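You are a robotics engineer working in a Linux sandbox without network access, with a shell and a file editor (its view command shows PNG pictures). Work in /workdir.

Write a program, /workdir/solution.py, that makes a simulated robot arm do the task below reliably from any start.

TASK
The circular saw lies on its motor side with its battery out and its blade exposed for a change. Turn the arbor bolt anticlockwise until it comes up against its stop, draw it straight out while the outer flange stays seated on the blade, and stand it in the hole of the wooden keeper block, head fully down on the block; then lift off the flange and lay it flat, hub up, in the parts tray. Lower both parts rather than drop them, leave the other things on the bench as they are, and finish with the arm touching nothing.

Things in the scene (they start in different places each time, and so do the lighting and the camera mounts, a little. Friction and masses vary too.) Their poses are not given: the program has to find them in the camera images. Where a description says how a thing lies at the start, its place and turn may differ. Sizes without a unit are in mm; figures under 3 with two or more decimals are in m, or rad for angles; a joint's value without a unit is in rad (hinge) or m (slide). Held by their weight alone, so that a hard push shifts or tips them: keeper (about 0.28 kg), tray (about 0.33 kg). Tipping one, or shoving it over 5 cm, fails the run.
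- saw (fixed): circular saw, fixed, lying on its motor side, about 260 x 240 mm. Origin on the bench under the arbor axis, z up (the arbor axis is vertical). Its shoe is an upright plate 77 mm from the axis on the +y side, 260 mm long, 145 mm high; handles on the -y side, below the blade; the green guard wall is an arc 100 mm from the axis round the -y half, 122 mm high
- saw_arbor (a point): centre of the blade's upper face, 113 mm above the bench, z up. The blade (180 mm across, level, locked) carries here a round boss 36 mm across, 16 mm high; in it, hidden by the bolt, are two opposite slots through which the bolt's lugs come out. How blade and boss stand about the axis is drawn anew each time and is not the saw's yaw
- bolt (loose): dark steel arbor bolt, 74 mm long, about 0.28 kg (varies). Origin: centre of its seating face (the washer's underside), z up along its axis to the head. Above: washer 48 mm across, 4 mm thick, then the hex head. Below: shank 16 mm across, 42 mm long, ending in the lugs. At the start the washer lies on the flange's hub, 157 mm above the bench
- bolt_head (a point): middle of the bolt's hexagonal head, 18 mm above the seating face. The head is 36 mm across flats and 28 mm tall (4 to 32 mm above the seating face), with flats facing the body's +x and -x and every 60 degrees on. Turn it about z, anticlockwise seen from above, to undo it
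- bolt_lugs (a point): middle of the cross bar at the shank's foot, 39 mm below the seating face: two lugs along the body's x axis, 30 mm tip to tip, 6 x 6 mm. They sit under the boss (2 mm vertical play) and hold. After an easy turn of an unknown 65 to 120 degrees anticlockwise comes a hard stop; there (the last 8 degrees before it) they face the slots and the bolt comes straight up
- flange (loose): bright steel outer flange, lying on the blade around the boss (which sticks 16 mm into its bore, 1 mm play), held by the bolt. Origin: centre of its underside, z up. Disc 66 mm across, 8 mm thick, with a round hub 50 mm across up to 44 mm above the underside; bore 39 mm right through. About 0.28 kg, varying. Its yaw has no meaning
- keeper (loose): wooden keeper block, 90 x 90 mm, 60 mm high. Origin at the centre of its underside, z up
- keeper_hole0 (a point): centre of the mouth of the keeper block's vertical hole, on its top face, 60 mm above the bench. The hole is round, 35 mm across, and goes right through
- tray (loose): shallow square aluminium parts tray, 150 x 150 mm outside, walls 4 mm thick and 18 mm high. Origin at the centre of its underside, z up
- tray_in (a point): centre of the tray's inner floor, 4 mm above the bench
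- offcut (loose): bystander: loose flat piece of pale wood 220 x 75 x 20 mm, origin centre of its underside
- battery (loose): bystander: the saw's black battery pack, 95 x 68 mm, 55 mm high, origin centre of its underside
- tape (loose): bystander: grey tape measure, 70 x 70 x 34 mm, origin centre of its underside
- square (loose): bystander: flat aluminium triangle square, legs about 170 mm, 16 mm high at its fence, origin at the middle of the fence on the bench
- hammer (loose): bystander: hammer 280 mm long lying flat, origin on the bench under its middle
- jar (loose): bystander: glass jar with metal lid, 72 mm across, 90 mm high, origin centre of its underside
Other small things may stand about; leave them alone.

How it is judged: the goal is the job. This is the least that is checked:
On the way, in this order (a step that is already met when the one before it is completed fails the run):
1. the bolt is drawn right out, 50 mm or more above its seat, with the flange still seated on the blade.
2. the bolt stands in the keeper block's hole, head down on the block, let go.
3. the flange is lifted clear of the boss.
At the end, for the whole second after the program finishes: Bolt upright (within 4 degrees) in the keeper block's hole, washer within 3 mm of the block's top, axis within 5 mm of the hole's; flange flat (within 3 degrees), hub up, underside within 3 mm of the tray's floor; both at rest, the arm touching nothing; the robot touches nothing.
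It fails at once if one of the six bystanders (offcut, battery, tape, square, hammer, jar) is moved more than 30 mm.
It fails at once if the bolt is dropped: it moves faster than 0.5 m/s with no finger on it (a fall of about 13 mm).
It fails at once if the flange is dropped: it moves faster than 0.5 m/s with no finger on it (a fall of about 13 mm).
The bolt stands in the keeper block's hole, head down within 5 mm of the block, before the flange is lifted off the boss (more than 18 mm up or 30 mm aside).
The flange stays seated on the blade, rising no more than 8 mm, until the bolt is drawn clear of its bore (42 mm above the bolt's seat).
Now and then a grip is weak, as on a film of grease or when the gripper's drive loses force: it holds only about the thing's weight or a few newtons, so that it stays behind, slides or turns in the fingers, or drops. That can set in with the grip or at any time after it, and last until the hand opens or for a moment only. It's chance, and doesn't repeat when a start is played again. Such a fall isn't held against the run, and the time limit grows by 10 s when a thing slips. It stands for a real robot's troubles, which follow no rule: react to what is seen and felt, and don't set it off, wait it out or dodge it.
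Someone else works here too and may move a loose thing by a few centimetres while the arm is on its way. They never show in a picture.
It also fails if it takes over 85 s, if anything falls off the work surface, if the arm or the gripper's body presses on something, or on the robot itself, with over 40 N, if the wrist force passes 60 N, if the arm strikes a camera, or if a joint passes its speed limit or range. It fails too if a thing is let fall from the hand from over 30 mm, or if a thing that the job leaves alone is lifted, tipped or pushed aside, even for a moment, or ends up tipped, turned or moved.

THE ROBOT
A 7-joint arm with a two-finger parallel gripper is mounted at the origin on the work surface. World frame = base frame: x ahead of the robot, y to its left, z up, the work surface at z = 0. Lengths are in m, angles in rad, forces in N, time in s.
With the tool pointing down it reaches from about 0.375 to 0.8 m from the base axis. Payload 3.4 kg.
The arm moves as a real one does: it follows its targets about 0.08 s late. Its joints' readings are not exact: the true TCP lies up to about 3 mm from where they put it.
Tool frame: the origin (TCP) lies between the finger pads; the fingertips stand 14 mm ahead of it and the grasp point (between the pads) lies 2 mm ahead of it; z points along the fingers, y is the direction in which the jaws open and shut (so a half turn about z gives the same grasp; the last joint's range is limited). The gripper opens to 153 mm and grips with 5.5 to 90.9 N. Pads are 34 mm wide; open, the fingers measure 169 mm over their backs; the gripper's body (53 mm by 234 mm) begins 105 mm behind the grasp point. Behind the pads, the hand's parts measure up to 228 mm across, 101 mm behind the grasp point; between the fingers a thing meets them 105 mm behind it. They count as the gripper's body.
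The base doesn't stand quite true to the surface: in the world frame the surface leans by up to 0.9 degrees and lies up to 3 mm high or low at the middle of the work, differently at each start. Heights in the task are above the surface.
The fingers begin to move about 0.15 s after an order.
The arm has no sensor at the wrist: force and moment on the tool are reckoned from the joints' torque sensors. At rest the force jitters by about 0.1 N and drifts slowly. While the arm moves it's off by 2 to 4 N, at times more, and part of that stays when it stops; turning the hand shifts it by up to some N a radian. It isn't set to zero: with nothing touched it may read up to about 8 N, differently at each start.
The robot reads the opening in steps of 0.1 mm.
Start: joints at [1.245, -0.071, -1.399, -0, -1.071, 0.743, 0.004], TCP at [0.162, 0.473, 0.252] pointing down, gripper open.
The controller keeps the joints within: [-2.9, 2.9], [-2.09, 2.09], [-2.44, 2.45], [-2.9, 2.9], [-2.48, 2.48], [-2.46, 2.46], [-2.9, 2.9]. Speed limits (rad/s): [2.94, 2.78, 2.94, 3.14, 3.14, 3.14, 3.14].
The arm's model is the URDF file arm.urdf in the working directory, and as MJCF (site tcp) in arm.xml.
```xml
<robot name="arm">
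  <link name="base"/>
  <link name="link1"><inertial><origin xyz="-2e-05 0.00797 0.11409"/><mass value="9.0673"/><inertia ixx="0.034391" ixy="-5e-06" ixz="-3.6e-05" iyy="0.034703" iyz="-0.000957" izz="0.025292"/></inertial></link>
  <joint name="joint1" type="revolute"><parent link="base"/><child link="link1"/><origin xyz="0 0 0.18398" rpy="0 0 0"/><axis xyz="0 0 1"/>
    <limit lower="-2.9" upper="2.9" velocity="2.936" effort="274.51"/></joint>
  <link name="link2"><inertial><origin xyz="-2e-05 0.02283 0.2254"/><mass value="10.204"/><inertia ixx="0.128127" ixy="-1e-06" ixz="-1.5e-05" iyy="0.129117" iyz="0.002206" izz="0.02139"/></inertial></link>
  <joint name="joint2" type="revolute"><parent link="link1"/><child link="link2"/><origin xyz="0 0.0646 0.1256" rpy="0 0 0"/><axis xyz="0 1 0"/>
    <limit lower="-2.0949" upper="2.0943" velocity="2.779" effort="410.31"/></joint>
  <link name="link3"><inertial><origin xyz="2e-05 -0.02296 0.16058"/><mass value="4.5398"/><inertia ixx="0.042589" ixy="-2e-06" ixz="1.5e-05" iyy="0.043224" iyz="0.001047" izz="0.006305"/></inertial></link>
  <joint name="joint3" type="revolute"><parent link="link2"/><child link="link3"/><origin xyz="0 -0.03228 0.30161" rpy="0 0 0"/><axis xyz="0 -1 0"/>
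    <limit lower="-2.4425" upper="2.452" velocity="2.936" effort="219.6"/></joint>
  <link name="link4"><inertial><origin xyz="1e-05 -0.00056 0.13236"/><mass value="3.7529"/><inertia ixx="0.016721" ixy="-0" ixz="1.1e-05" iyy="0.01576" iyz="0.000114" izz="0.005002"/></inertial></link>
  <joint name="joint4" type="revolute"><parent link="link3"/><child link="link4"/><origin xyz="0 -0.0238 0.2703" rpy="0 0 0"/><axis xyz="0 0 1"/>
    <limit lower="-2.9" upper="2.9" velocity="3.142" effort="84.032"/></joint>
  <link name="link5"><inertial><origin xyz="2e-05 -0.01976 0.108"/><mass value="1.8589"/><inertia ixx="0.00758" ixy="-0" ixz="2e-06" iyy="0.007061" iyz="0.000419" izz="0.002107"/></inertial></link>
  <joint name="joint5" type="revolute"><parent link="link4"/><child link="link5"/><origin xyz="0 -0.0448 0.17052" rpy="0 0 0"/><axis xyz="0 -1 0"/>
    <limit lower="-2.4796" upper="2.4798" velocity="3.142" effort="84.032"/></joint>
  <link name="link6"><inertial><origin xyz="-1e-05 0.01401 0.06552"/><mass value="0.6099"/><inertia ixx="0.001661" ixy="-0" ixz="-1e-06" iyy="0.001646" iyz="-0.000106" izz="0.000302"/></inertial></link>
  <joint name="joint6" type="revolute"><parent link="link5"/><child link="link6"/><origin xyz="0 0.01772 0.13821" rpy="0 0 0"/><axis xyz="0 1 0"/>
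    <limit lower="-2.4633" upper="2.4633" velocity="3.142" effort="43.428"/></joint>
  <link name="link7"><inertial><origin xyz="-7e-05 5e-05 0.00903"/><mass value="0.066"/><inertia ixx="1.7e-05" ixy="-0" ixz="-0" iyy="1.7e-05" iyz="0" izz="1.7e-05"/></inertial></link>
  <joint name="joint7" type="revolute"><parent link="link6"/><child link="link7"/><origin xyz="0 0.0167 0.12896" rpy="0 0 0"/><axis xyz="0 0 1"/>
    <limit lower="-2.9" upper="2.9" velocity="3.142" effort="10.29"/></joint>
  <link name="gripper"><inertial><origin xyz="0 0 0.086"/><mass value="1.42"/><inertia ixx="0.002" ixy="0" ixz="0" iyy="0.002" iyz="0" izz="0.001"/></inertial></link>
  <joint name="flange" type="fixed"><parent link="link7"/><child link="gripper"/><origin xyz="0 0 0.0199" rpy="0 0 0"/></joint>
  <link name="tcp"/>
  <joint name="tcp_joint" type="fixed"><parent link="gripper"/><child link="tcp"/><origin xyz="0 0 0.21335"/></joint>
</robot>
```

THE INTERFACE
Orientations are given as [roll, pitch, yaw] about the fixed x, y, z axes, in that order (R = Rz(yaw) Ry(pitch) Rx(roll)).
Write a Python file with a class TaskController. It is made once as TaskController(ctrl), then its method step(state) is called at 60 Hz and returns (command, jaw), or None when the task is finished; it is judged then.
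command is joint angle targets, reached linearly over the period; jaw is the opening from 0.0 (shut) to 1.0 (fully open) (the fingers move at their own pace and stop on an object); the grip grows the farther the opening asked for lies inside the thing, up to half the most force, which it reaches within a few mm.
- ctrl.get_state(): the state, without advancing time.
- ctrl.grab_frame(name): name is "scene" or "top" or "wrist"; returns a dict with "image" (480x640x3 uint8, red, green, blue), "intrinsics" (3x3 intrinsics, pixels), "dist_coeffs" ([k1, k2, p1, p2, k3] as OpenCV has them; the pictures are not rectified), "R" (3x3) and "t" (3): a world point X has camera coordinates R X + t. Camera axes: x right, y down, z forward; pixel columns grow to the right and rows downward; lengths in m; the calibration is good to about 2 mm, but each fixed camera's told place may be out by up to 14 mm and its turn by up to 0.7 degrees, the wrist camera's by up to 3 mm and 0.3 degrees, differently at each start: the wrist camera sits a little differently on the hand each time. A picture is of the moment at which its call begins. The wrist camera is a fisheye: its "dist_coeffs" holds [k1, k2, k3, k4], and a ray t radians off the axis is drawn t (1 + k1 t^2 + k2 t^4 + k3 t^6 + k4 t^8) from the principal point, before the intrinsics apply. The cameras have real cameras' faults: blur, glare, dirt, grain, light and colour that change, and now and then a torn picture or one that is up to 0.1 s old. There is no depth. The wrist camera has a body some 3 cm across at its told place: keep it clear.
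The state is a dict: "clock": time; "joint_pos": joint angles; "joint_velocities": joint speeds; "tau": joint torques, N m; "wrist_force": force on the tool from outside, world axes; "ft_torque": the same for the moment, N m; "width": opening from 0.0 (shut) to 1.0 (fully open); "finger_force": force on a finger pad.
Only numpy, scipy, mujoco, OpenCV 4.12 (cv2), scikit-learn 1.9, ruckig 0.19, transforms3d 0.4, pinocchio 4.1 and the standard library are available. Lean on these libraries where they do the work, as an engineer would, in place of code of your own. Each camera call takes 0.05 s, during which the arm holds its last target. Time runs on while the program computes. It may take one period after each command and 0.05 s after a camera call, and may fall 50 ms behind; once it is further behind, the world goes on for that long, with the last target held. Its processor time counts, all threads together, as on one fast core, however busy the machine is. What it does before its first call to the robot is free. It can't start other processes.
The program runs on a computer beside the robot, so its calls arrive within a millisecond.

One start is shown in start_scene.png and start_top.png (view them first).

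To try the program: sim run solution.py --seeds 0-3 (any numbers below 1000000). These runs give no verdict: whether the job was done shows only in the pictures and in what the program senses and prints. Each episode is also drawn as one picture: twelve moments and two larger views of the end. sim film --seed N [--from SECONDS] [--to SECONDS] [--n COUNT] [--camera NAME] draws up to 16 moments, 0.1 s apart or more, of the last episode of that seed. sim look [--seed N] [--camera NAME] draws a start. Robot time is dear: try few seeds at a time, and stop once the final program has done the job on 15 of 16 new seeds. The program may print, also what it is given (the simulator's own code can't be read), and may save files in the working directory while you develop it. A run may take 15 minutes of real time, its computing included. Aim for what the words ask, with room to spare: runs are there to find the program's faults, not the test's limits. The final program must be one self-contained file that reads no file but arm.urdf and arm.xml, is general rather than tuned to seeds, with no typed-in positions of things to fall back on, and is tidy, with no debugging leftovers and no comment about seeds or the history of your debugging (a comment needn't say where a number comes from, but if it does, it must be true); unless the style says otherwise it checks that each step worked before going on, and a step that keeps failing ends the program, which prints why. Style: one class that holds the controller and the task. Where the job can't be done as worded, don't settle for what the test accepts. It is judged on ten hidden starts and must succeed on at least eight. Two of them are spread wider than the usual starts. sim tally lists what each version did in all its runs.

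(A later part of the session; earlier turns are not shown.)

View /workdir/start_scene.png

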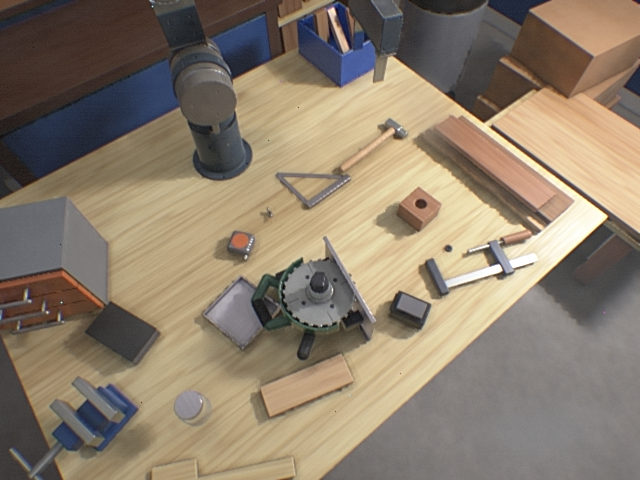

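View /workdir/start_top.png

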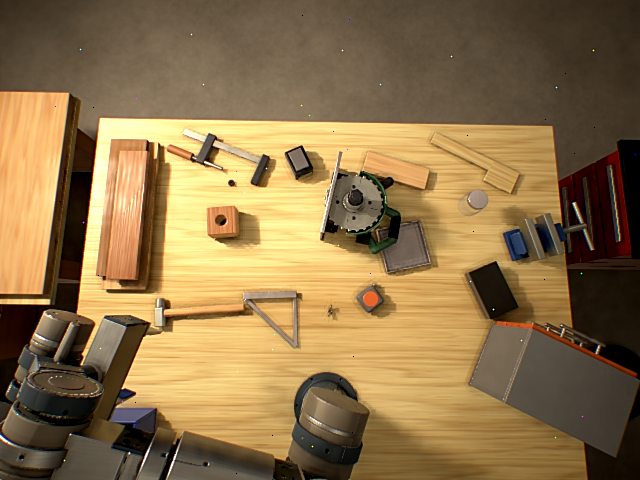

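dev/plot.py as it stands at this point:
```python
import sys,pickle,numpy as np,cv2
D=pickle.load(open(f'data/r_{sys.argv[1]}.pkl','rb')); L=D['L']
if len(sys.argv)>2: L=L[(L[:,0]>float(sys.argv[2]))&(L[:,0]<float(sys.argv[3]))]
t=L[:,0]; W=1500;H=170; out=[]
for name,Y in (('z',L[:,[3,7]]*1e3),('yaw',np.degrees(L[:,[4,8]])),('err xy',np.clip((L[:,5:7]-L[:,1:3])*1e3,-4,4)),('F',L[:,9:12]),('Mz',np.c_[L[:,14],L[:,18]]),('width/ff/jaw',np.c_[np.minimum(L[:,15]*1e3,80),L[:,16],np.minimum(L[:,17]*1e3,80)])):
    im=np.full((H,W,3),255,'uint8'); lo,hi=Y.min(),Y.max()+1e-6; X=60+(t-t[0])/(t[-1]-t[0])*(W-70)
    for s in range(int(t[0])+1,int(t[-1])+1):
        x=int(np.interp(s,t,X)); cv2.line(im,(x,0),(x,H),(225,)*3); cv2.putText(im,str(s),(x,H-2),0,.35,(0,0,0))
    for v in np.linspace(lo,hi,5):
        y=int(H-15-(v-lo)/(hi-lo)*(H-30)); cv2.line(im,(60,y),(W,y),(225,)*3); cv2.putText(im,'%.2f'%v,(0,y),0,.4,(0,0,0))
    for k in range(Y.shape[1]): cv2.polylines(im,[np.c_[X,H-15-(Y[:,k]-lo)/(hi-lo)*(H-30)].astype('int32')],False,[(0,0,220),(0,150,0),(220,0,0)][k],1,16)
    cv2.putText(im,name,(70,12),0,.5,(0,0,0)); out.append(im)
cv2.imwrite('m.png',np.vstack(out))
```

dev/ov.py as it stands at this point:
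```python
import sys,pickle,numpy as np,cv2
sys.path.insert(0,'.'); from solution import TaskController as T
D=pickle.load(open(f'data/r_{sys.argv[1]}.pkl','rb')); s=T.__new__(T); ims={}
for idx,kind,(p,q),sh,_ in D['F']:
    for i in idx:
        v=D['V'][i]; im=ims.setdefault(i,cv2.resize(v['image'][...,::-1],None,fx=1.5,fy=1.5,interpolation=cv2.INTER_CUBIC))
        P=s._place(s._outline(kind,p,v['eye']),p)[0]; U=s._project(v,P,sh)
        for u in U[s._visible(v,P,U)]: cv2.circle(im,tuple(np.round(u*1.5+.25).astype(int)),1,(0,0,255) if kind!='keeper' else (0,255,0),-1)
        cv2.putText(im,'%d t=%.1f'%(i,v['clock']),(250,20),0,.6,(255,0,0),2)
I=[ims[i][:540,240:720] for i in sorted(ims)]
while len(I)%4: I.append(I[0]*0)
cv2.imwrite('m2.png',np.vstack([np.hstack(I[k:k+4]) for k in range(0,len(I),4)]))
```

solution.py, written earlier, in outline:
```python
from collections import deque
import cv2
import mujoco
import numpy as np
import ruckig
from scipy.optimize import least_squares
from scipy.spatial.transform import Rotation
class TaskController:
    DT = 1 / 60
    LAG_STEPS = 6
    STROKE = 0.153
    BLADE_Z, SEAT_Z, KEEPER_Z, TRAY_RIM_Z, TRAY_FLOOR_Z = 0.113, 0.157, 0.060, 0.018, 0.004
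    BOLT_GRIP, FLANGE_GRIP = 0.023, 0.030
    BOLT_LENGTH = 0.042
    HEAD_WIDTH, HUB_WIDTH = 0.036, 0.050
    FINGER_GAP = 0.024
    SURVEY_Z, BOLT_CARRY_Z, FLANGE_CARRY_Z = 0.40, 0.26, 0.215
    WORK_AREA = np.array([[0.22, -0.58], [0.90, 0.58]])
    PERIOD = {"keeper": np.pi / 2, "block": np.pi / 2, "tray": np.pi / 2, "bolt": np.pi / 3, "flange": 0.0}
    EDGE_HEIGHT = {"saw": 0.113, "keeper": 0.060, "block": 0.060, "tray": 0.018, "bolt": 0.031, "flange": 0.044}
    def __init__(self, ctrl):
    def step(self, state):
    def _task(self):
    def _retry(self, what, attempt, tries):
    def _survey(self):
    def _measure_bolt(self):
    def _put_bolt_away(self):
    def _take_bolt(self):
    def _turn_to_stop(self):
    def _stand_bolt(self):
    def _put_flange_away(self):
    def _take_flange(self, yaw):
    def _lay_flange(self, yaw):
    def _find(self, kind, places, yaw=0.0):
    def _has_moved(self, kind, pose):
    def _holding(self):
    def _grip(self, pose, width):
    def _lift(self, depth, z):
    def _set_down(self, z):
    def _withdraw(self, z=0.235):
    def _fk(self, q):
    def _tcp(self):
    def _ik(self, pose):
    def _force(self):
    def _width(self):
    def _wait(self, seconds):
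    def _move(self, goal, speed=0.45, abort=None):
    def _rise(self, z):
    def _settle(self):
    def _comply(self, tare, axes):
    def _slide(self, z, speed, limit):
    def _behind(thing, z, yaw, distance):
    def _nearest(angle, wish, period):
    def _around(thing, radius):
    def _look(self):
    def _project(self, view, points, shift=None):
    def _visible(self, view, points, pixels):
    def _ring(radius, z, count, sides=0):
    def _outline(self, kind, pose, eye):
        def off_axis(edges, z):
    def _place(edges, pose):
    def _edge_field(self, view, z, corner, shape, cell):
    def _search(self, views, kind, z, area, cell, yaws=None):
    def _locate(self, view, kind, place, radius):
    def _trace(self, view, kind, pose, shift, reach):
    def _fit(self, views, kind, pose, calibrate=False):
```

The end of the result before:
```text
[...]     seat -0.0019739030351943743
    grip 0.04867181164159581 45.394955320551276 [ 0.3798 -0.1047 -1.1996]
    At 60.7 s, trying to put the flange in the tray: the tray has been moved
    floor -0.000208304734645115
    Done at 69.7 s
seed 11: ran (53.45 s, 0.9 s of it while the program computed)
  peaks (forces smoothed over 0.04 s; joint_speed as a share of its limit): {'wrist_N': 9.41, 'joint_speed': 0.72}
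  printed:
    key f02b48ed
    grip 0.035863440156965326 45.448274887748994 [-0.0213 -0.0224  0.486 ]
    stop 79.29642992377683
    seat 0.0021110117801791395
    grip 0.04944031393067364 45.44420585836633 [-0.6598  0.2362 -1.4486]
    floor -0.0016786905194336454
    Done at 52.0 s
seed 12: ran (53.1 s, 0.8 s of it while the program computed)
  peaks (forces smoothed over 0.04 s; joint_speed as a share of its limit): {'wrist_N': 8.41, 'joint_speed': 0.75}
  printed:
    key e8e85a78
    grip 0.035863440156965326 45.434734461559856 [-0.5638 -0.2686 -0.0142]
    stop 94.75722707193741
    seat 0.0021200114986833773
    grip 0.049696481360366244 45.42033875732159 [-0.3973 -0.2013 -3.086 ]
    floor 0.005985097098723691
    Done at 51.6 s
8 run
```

```bash
cd /workdir; python dev/plot.py 57fb956a 13 26; cp m.png m3.png; python dev/plot.py 6f8a48dd 13 31; python dev/ov.py 57fb956a; python - <<'E'
import pickle,numpy as np
L=pickle.load(open('/workdir/data/r_57fb956a.pkl','rb'))['L']; i=np.argmax(L[:,16]>1); print(L[i:i+40,16].round(1))
L=pickle.load(open('/workdir/data/r_6f8a48dd.pkl','rb'))['L']; i=np.argmax(L[:,16]>1); print(L[i:i+400:4,16].round(1))
E
```

View /workdir/m.png

View /workdir/m2.png

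```text
[ 2.3 45.4 45.4 45.4 45.4 45.4 45.4 45.4 45.4 45.4 45.4 45.4 45.5 25.6
 14.4  9.5  7.7  6.9  6.6  6.4  6.4  6.3  6.3  6.3  6.3  6.3  6.3  6.3
  6.3  6.3  6.3  6.3  6.3  6.3  6.3  6.3  0.   0.   0.   0. ]
[ 4.6 45.4 45.4 45.4 41.2 41.  40.9 40.9 40.9 40.9 40.9 40.9 40.9 40.9
 40.9 40.9 40.9 40.9 40.9 40.9 40.9 40.9 40.9 40.9 40.9 40.9 40.9 40.9
 40.9 40.9 40.9 40.9 40.9 40.9 40.9 40.9 40.9 40.9 40.9 40.9 40.9 40.9
 40.9 40.9 40.9 40.9 40.9 40.9 40.9 40.9 40.9 40.9 40.9 40.9 40.9 40.9
 40.9 40.9 40.9 40.9 40.9 40.9 40.9 40.9 40.9 40.9 40.9 40.9 40.9 40.9
 40.9 40.9 40.9 40.9 40.9 40.9 40.9 40.9 40.9 40.9 40.9 40.9 40.9 40.9
 40.9 40.9 40.9 40.9 40.9 41.8  0.   0.   0.   0.   0.   0.   0.   0.
  0.   0. ]
```

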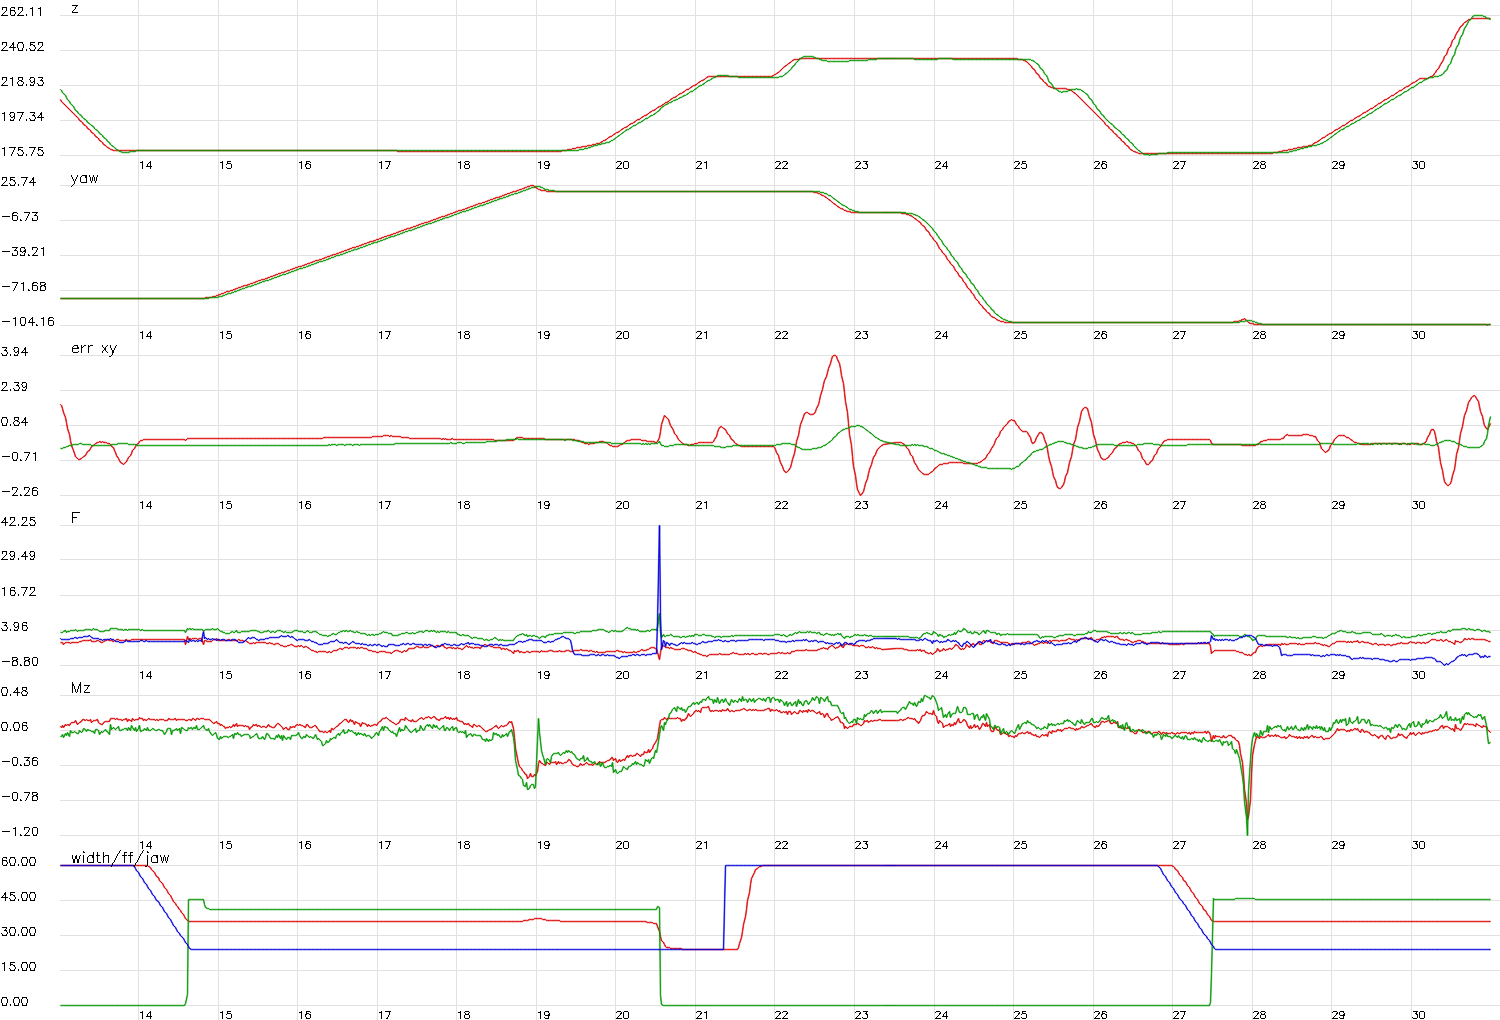

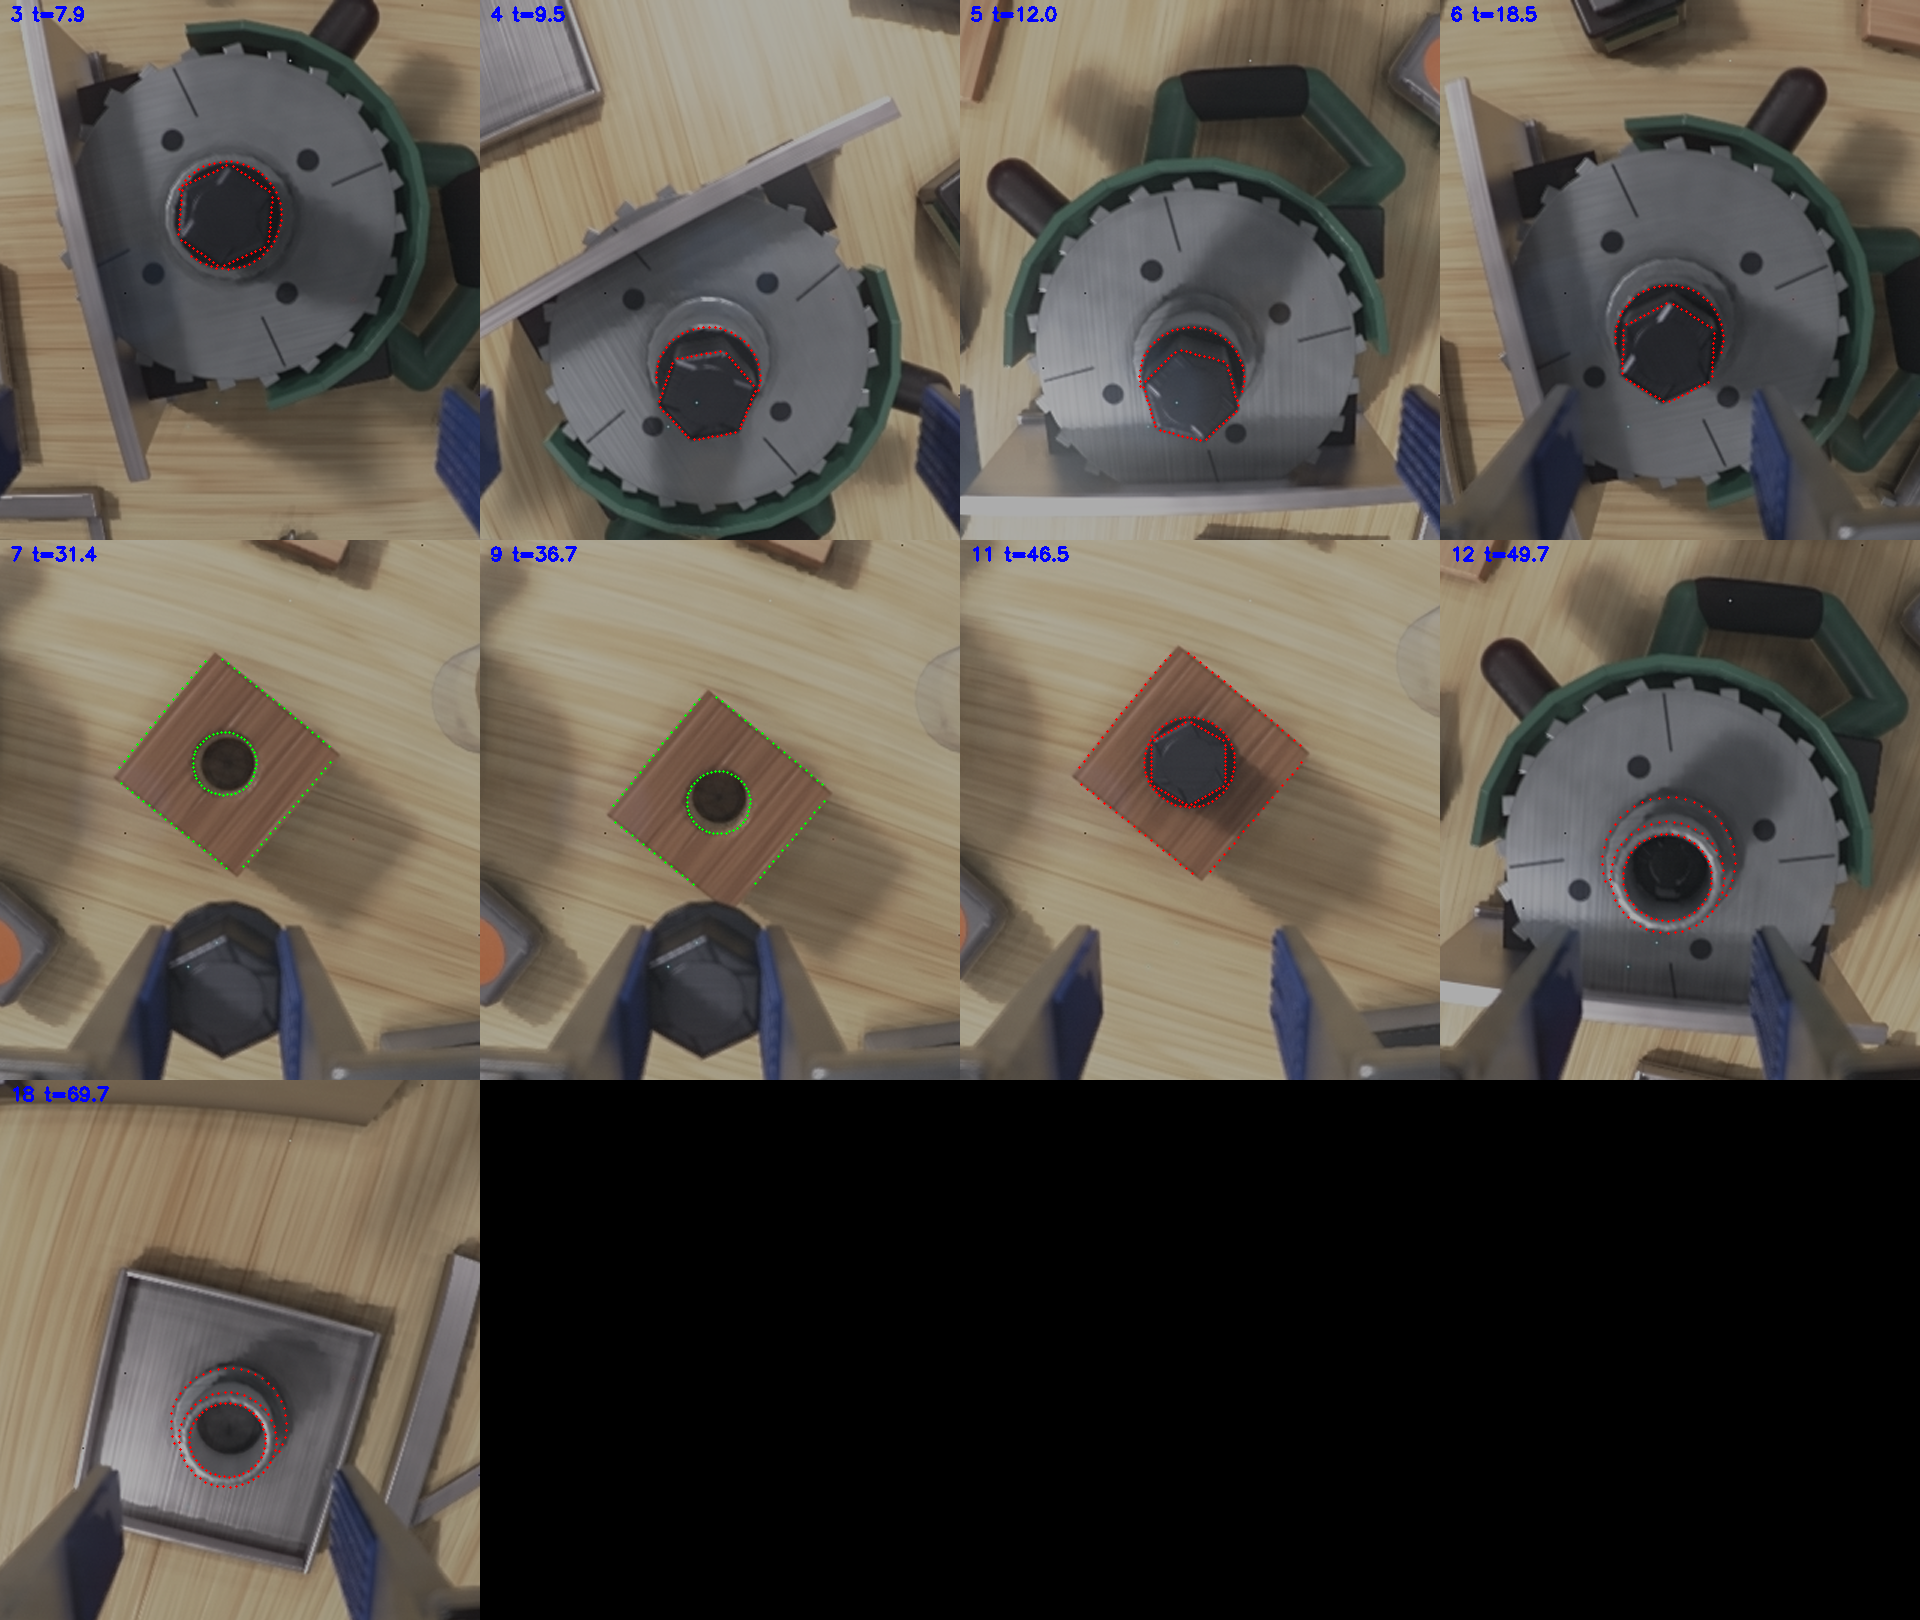

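```bash
cd /workdir; cat > dev/off.py <<'E'
import sys,pickle,numpy as np,cv2,glob
sys.path.insert(0,'.'); from solution import TaskController as T
np.set_printoptions(precision=4,suppress=True,linewidth=200)
def load(k):
    D=pickle.load(open(k if '/' in k else f'data/r_{k}.pkl','rb')); s=T.__new__(T); s.camera_shift=D['F'][0][3]
    for v in D['V']: v['log']=np.log(cv2.GaussianBlur(v['image'].astype(np.float32),(0,0),.8)+20)
    return s,D,D['V']
E
python - <<'E'
import sys; sys.path.insert(0,'dev')
from off import *
s,D,V=load('57fb956a')
for i in range(13,18): print(i,V[i]['clock'],V[i]['hand'][0],s._search([V[i]],'tray',0,s._around(np.array([.432,.268]),.06),.002))
cv2.imwrite('m.png',np.hstack([V[i]['image'][:380,:,::-1] for i in (13,14,16)]))
E
```

View /workdir/m.png

```text
13 56.975 [0.4114 0.325  0.2149] (array([0.428 , 0.26  , 0.    , 0.0873]), 0.6121264696121216)
14 59.425 [0.4287 0.2596 0.0749] (array([0.428 , 0.272 , 0.    , 0.0873]), 0.31007516384124756)
15 61.825 [0.4095 0.3158 0.2149] (array([0.43  , 0.272 , 0.    , 0.0873]), 0.5776468515396118)
16 64.175 [0.4286 0.2717 0.0749] (array([0.428 , 0.272 , 0.    , 0.0873]), 0.3466309905052185)
17 67.4583 [0.4281 0.2711 0.0338] (array([0.428 , 0.272 , 0.    , 0.0873]), 0.29083847999572754)
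```

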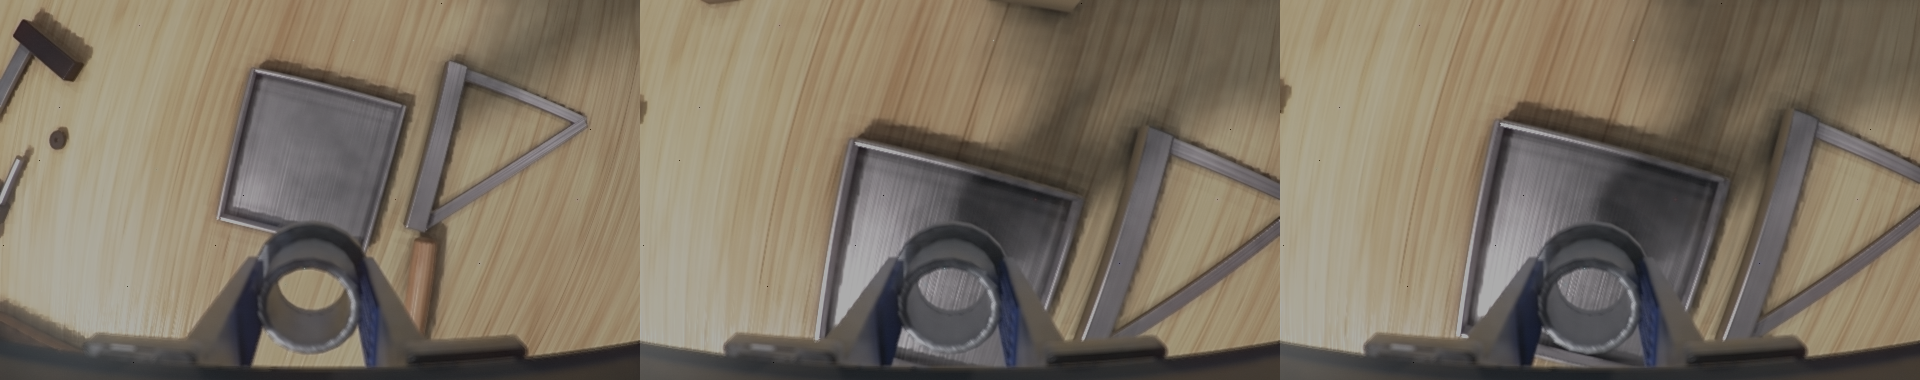

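```bash
cd /workdir; cat > dev/inject.py <<'E'
_Log = TaskController
class TaskController(_Log):
    """Opens the fingers for a moment, once, some time after the part has been lifted."""
    t0=None; used=False
    def _lift(s,*a,**k):
        r=yield from super()._lift(*a,**k)
        if not s.used and r is None and (s._width()>.045)==(PART=='flange'): s.t0=s.state['clock']+np.random.default_rng(int(s.key,16)).uniform(*WHEN); s.used=True; print('drop at',s.t0)
        return r
    def step(s,st):
        r=super().step(st)
        if r is not None and s.t0 and s.t0<st['clock']<s.t0+.25: return r[0],(.054 if PART=='flange' else .040)/.153
        return r
E
cat > dev/inj.sh <<'E'
cd /workdir; cat solution.py dev/wrap.py dev/inject.py > dev/ti.py; echo "PART='$2'; WHEN=($3); VERBOSE=bool('$4')" >> dev/ti.py; sim run dev/ti.py --seeds $1
E
sh dev/inj.sh 0,1,3,5 bolt 0.2,3
```

```text
seed 0: ran (50.38 s, 0.77 s of it while the program computed)
  peaks (forces smoothed over 0.04 s; joint_speed as a share of its limit): {'wrist_N': 3.18, 'joint_speed': 0.81}
  printed:
    key bb6caf39
    grip 0.035863440156965326 40.68230864155339 [ 0.3773 -0.2415 -0.9811]
    stop 107.2172119579159
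    drop at 24.476913660991954
    At 25.3 s, trying to put the bolt in the keeper: the bolt slipped out on the way
    At 30.7 s, trying to put the bolt in the keeper: the bolt is neither on the arbor nor in the keeper
    At 35.3 s, trying to put the bolt in the keeper: the bolt is neither on the arbor nor in the keeper
    At 39.9 s, trying to put the bolt in the keeper: the bolt is neither on the arbor nor in the keeper
    At 44.5 s, trying to put the bolt in the keeper: the bolt is neither on the arbor nor in the keeper
    At 49.1 s, trying to put the bolt in the keeper: the bolt is neither on the arbor nor in the keeper
    Stopped at 49.1 s: could not put the bolt in the keeper: the bolt is neither on the arbor nor in the keeper
seed 1: ran (60.7 s, 0.7 s of it while the program computed)
  peaks (forces smoothed over 0.04 s; joint_speed as a share of its limit): {'wrist_N': 7.88, 'joint_speed': 0.57}
  printed:
    key 515cfb12
    grip 0.035863440156965326 45.32748443103628 [-0.5335  0.0219  1.0455]
    stop 95.20038010888726
    drop at 22.654411888826232
    At 24.5 s, trying to put the bolt in the keeper: the bolt slipped out on the way
    At 29.6 s, trying to put the bolt in the keeper: the bolt is neither on the arbor nor in the keeper
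    grip 0.05033689993459777 9.796871262929017 [-4.4901  1.1297  0.4142]
    At 37.3 s, trying to put the bolt in the keeper: the fingers closed to 50 mm
    grip 0.048543727926749505 45.457246991172724 [-5.0558 -1.5274 -0.7929]
    At 44.6 s, trying to put the bolt in the keeper: the fingers closed to 49 mm
    grip 0.048543727926749505 45.44257195906994 [-4.691  -2.6364 -0.8474]
    At 51.9 s, trying to put the bolt in the keeper: the fingers closed to 49 mm
    grip 0.04879989535644211 45.45896683375531 [-4.9738  0.1737  0.0801]
    At 59.4 s, trying to put the bolt in the keeper: the fingers closed to 49 mm
    Stopped at 59.4 s: could not put the bolt in the keeper: the fingers closed to 49 mm
seed 3: ran (78.36 s, 0.81 s of it while the program computed)
  peaks (forces smoothed over 0.04 s; joint_speed as a share of its limit): {'wrist_N': 54.64, 'joint_speed': 0.57}; upsets: ['keeper was moved 25 mm at 22.2 s']
  printed:
    key c15e4135
    grip 0.035863440156965326 45.33282355841948 [-0.905   0.4063 -0.1515]
    stop 76.713609917426
    drop at 24.25941234669436
    seat -0.009655490725092267
    At 35.7 s, trying to put the bolt in the keeper: the bolt stands off the hole's centre
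    At 44.4 s, trying to put the bolt in the keeper: the fingers struck something
    At 52.6 s, trying to put the bolt in the keeper: the fingers struck something
    At 60.7 s, trying to put the bolt in the keeper: the fingers struck something
    At 68.9 s, trying to put the bolt in the keeper: the fingers struck something
    At 77.1 s, trying to put the bolt in the keeper: the fingers struck something
    Stopped at 77.1 s: could not put the bolt in the keeper: the fingers struck something
seed 5: stopped at 41.58 s: the force at the wrist passed 60 N (41.58 s, 0.68 s of it while the program computed)
  peaks (forces smoothed over 0.04 s; joint_speed as a share of its limit): {'wrist_N': 63.55, 'joint_speed': 0.57}
  printed:
    key 95298c52
    grip 0.035863440156965326 45.44826366472989 [-0.6269  0.093   0.1261]
    stop 76.68531138698313
    drop at 22.497098124147502
    At 23.8 s, trying to put the bolt in the keeper: the bolt slipped out on the way
    grip 0.025104408109875735 3.222305768216991 [0.7506 0.2081 6.5271]
    At 31.8 s, trying to put the bolt in the keeper: the fingers closed to 25 mm
    At 35.8 s, trying to put the bolt in the keeper: the bolt is neither on the arbor nor in the keeper
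seed 0 drawn, picture: /workdir/pics/film_24_0.png
seed 1 drawn, picture: /workdir/pics/film_24_1.png
seed 3 drawn, picture: /workdir/pics/film_24_3.png
seed 5 drawn, picture: /workdir/pics/film_24_5.png
4 run
```

```bash
cd /workdir; python - <<'E'
import cv2,numpy as np
I=[cv2.imread(f'pics/film_24_{i}.png')[675:] for i in (0,1,3,5)]
cv2.imwrite('m.png',np.vstack(I))
E
python dev/plot.py bb6caf39 13 26; cp m.png m3.png;  python - <<'E'
import cv2,numpy as np
I=[cv2.imread(f'/workdir/pics/film_24_{i}.png')[675:] for i in (0,1,3,5)]
cv2.imwrite('/workdir/m.png',np.vstack(I))
E
```

View /workdir/m.png

View /workdir/m3.png

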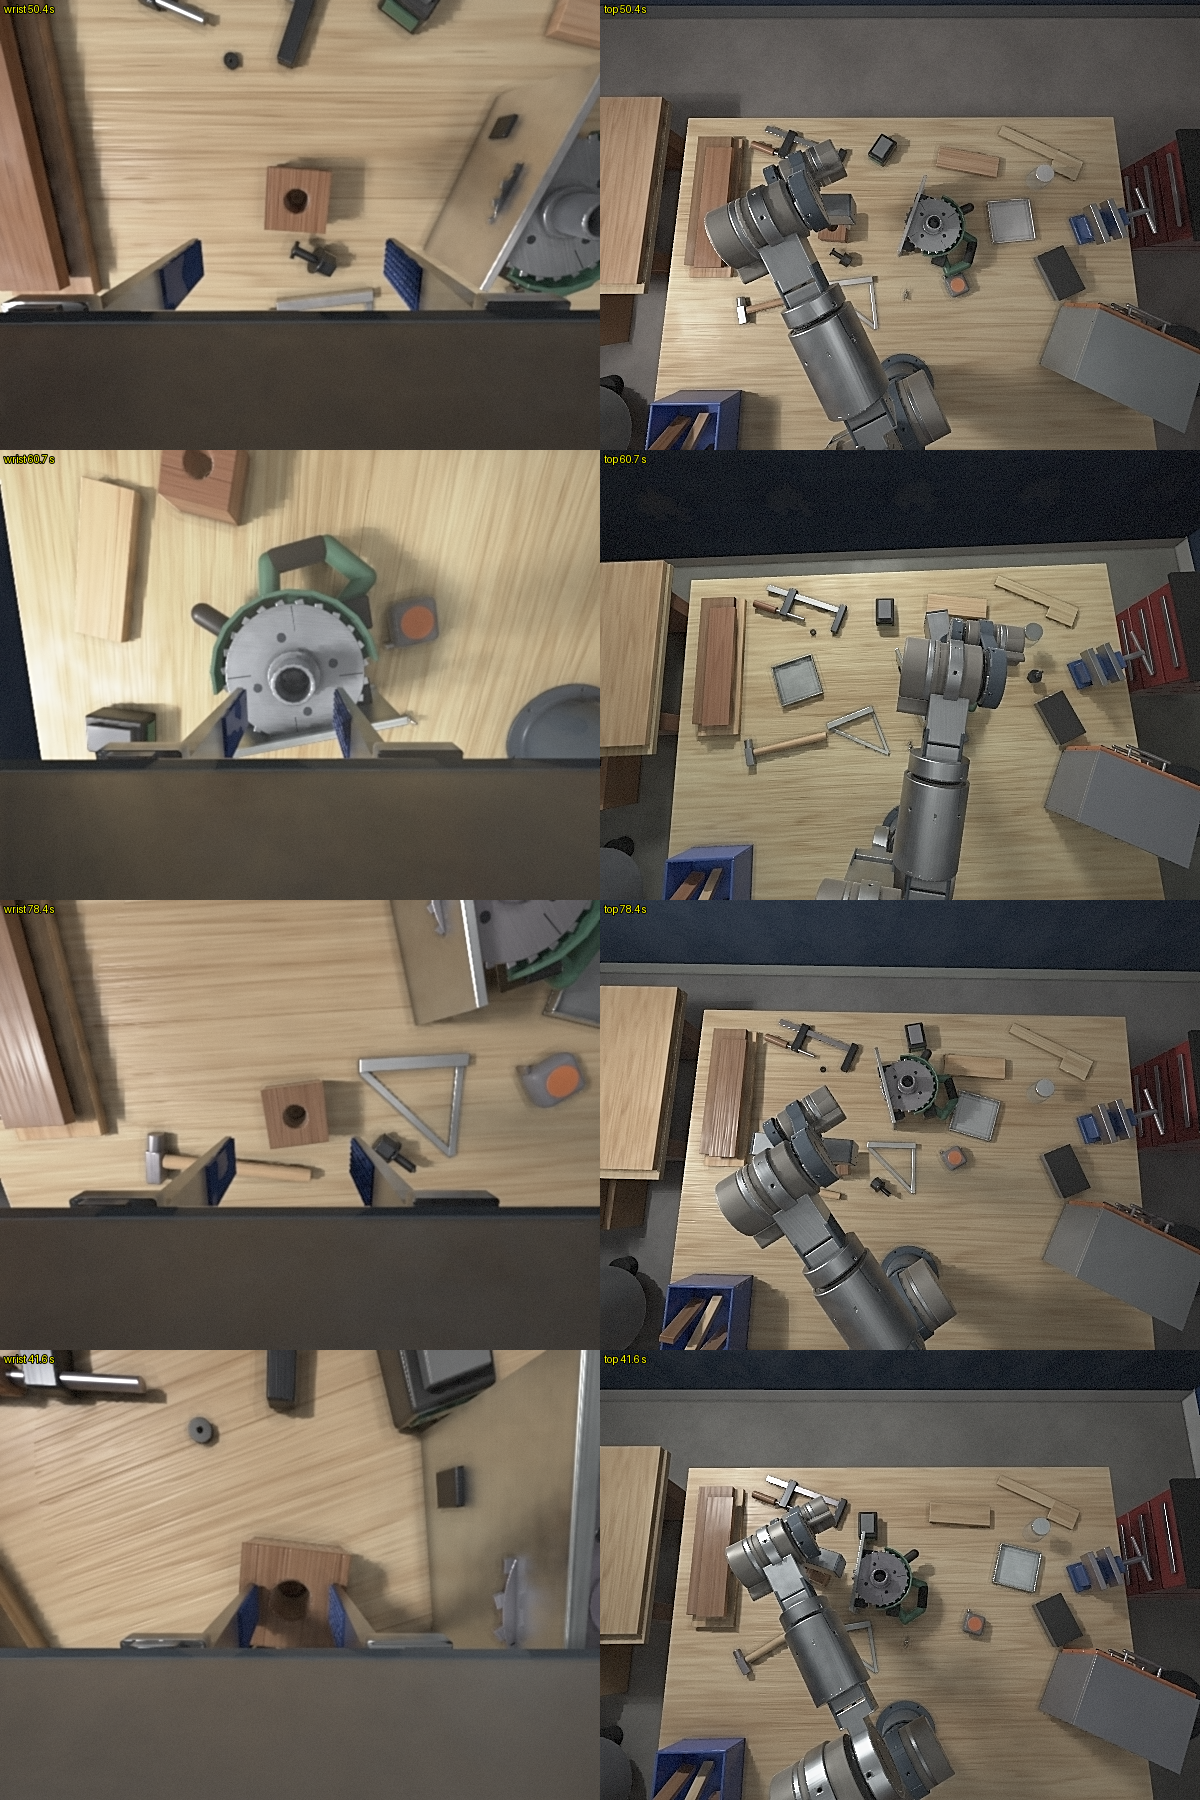

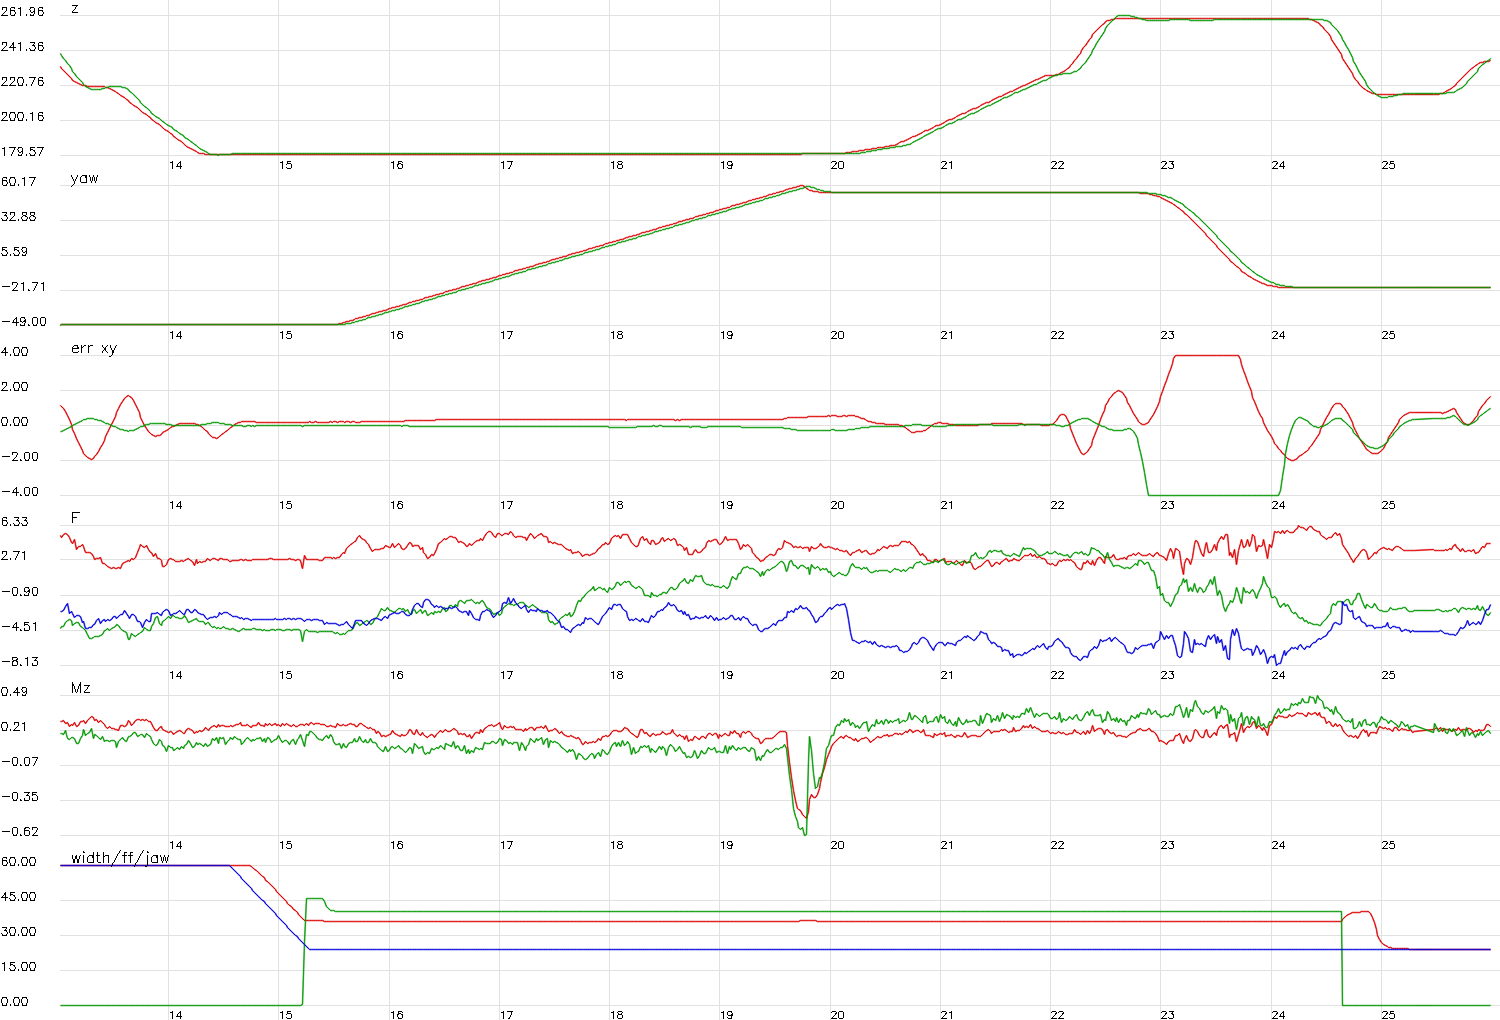

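```bash
cd /workdir; python - <<'E'
import sys; sys.path.insert(0,'dev')
from off import *
for fn in sorted(glob.glob('data/r_*.pkl')):
    s,D,V=load(fn); L=D['L']; ff=L[:,16]
    dips=[round(L[i,0],1) for i in range(1,len(L)-3) if ff[i-1]>44 and 0<ff[i]<44 and ff[i+2]>0]
    print(fn,'dips',dips)
    for idx,kind,(p,q),sh,g in D['F']:
        if kind in('bolt','flange') and len(idx)==1:
            v=V[idx[0]]; sc=s._search([v],kind,g[2],s._around(g,.04),.001)[1]
            e,found,ac,w=s._trace(v,kind,np.r_[p[:2],g[2],p[3]],sh,.0012)
            print('   ',kind,'t=%.0f z=%.3f dz=%.4f q=%.2f s=%.2f'%(v['clock'],g[2],p[2]-g[2],q,sc), 'sil=%.2f'%np.mean(w[e[:,6]>0]>.8) if kind=='bolt' else '')
E
```

```text
data/r_515cfb12.pkl dips [np.float64(35.3)]
    bolt t=27 z=0.156 dz=-0.0135 q=0.34 s=0.34 sil=0.14
    bolt t=29 z=0.060 dz=0.0095 q=0.36 s=0.21 sil=0.15
    bolt t=31 z=0.156 dz=-0.0196 q=0.55 s=0.50 sil=0.22
    bolt t=39 z=0.156 dz=-0.0172 q=0.54 s=0.49 sil=0.21
    bolt t=46 z=0.156 dz=-0.0260 q=0.46 s=0.48 sil=0.35
    bolt t=53 z=0.156 dz=-0.0202 q=0.48 s=0.49 sil=0.24
data/r_57fb956a.pkl dips [np.float64(15.5)]
    bolt t=19 z=0.157 dz=-0.0042 q=0.73 s=0.59 sil=1.00
    bolt t=47 z=0.060 dz=-0.0052 q=0.88 s=0.63 sil=0.98
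    flange t=50 z=0.113 dz=0.0006 q=0.75 s=0.54 
    flange t=70 z=0.004 dz=0.0003 q=0.58 s=0.38 
data/r_61609b59.pkl dips []
    bolt t=33 z=0.065 dz=-0.0065 q=0.85 s=0.68 sil=1.00
    flange t=36 z=0.118 dz=0.0006 q=0.76 s=0.53 
    flange t=51 z=0.004 dz=0.0000 q=0.75 s=0.36 
data/r_6ed5ef34.pkl dips []
    bolt t=33 z=0.063 dz=-0.0054 q=0.88 s=0.62 sil=1.00
    flange t=37 z=0.114 dz=0.0004 q=0.83 s=0.60 
    flange t=52 z=0.004 dz=0.0001 q=0.71 s=0.42 
data/r_6f8a48dd.pkl dips [np.float64(14.8)]
    bolt t=23 z=0.155 dz=-0.0016 q=0.71 s=0.63 sil=1.00
    bolt t=43 z=0.060 dz=-0.0069 q=0.93 s=0.59 sil=0.93
    flange t=46 z=0.111 dz=0.0009 q=0.83 s=0.62 
    flange t=62 z=0.004 dz=-0.0003 q=0.75 s=0.41 
data/r_834e18a4.pkl dips []
    bolt t=40 z=0.059 dz=-0.0072 q=0.82 s=0.66 sil=0.97
    flange t=43 z=0.110 dz=0.0005 q=0.77 s=0.60 
    flange t=59 z=0.004 dz=0.0016 q=0.67 s=0.39 
data/r_95298c52.pkl dips []
    bolt t=26 z=0.155 dz=-0.0092 q=0.45 s=0.35 sil=0.50
data/r_b2d2a19e.pkl dips []
    bolt t=26 z=0.058 dz=-0.0008 q=0.86 s=0.61 sil=0.98
    flange t=29 z=0.110 dz=0.0011 q=0.76 s=0.56 
    flange t=39 z=0.004 dz=-0.0001 q=0.57 s=0.40 
data/r_bb6caf39.pkl dips [np.float64(15.4)]
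    bolt t=28 z=0.157 dz=0.0167 q=0.33 s=0.36 sil=0.21
    bolt t=30 z=0.060 dz=-0.0105 q=0.34 s=0.27 sil=0.07
    bolt t=32 z=0.157 dz=-0.0006 q=0.31 s=0.50 sil=0.31
    bolt t=34 z=0.060 dz=-0.0096 q=0.35 s=0.27 sil=0.10
    bolt t=37 z=0.157 dz=-0.0160 q=0.39 s=0.51 sil=0.12
    bolt t=39 z=0.060 dz=-0.0103 q=0.35 s=0.28 sil=0.07
    bolt t=42 z=0.157 dz=-0.0164 q=0.39 s=0.51 sil=0.12
    bolt t=44 z=0.060 dz=-0.0105 q=0.33 s=0.28 sil=0.07
    bolt t=46 z=0.157 dz=-0.0171 q=0.43 s=0.50 sil=0.12
    bolt t=48 z=0.060 dz=-0.0111 q=0.33 s=0.28 sil=0.07
data/r_c15e4135.pkl dips [np.float64(50.7)]
    bolt t=35 z=0.057 dz=-0.0094 q=0.42 s=0.24 sil=0.38
    bolt t=38 z=0.156 dz=-0.0046 q=0.43 s=0.51 sil=0.54
    bolt t=40 z=0.057 dz=-0.0115 q=0.49 s=0.25 sil=0.00
    bolt t=46 z=0.156 dz=-0.0055 q=0.43 s=0.49 sil=0.54
    bolt t=48 z=0.057 dz=-0.0137 q=0.51 s=0.25 sil=0.02
    bolt t=54 z=0.156 dz=-0.0045 q=0.44 s=0.50 sil=0.52
    bolt t=56 z=0.057 dz=-0.0126 q=0.49 s=0.25 sil=0.00
    bolt t=62 z=0.156 dz=-0.0052 q=0.45 s=0.50 sil=0.55
    bolt t=64 z=0.057 dz=-0.0119 q=0.49 s=0.24 sil=0.05
    bolt t=71 z=0.156 dz=-0.0048 q=0.43 s=0.50 sil=0.54
    bolt t=72 z=0.057 dz=-0.0134 q=0.48 s=0.25 sil=0.00
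data/r_dddf5a49.pkl dips []
    bolt t=39 z=0.052 dz=-0.0048 q=0.88 s=0.65 sil=0.95
    flange t=42 z=0.110 dz=0.0007 q=0.83 s=0.59 
    flange t=58 z=0.004 dz=-0.0001 q=0.75 s=0.30 
data/r_e8e85a78.pkl dips []
    bolt t=34 z=0.060 dz=-0.0029 q=0.87 s=0.66 sil=0.98
    flange t=37 z=0.115 dz=0.0002 q=0.87 s=0.57 
    flange t=52 z=0.004 dz=-0.0001 q=0.79 s=0.31 
data/r_f02b48ed.pkl dips []
    bolt t=33 z=0.054 dz=-0.0070 q=0.93 s=0.65 sil=0.98
    flange t=36 z=0.109 dz=0.0000 q=0.83 s=0.56 
    flange t=52 z=0.004 dz=0.0005 q=0.83 s=0.35
```

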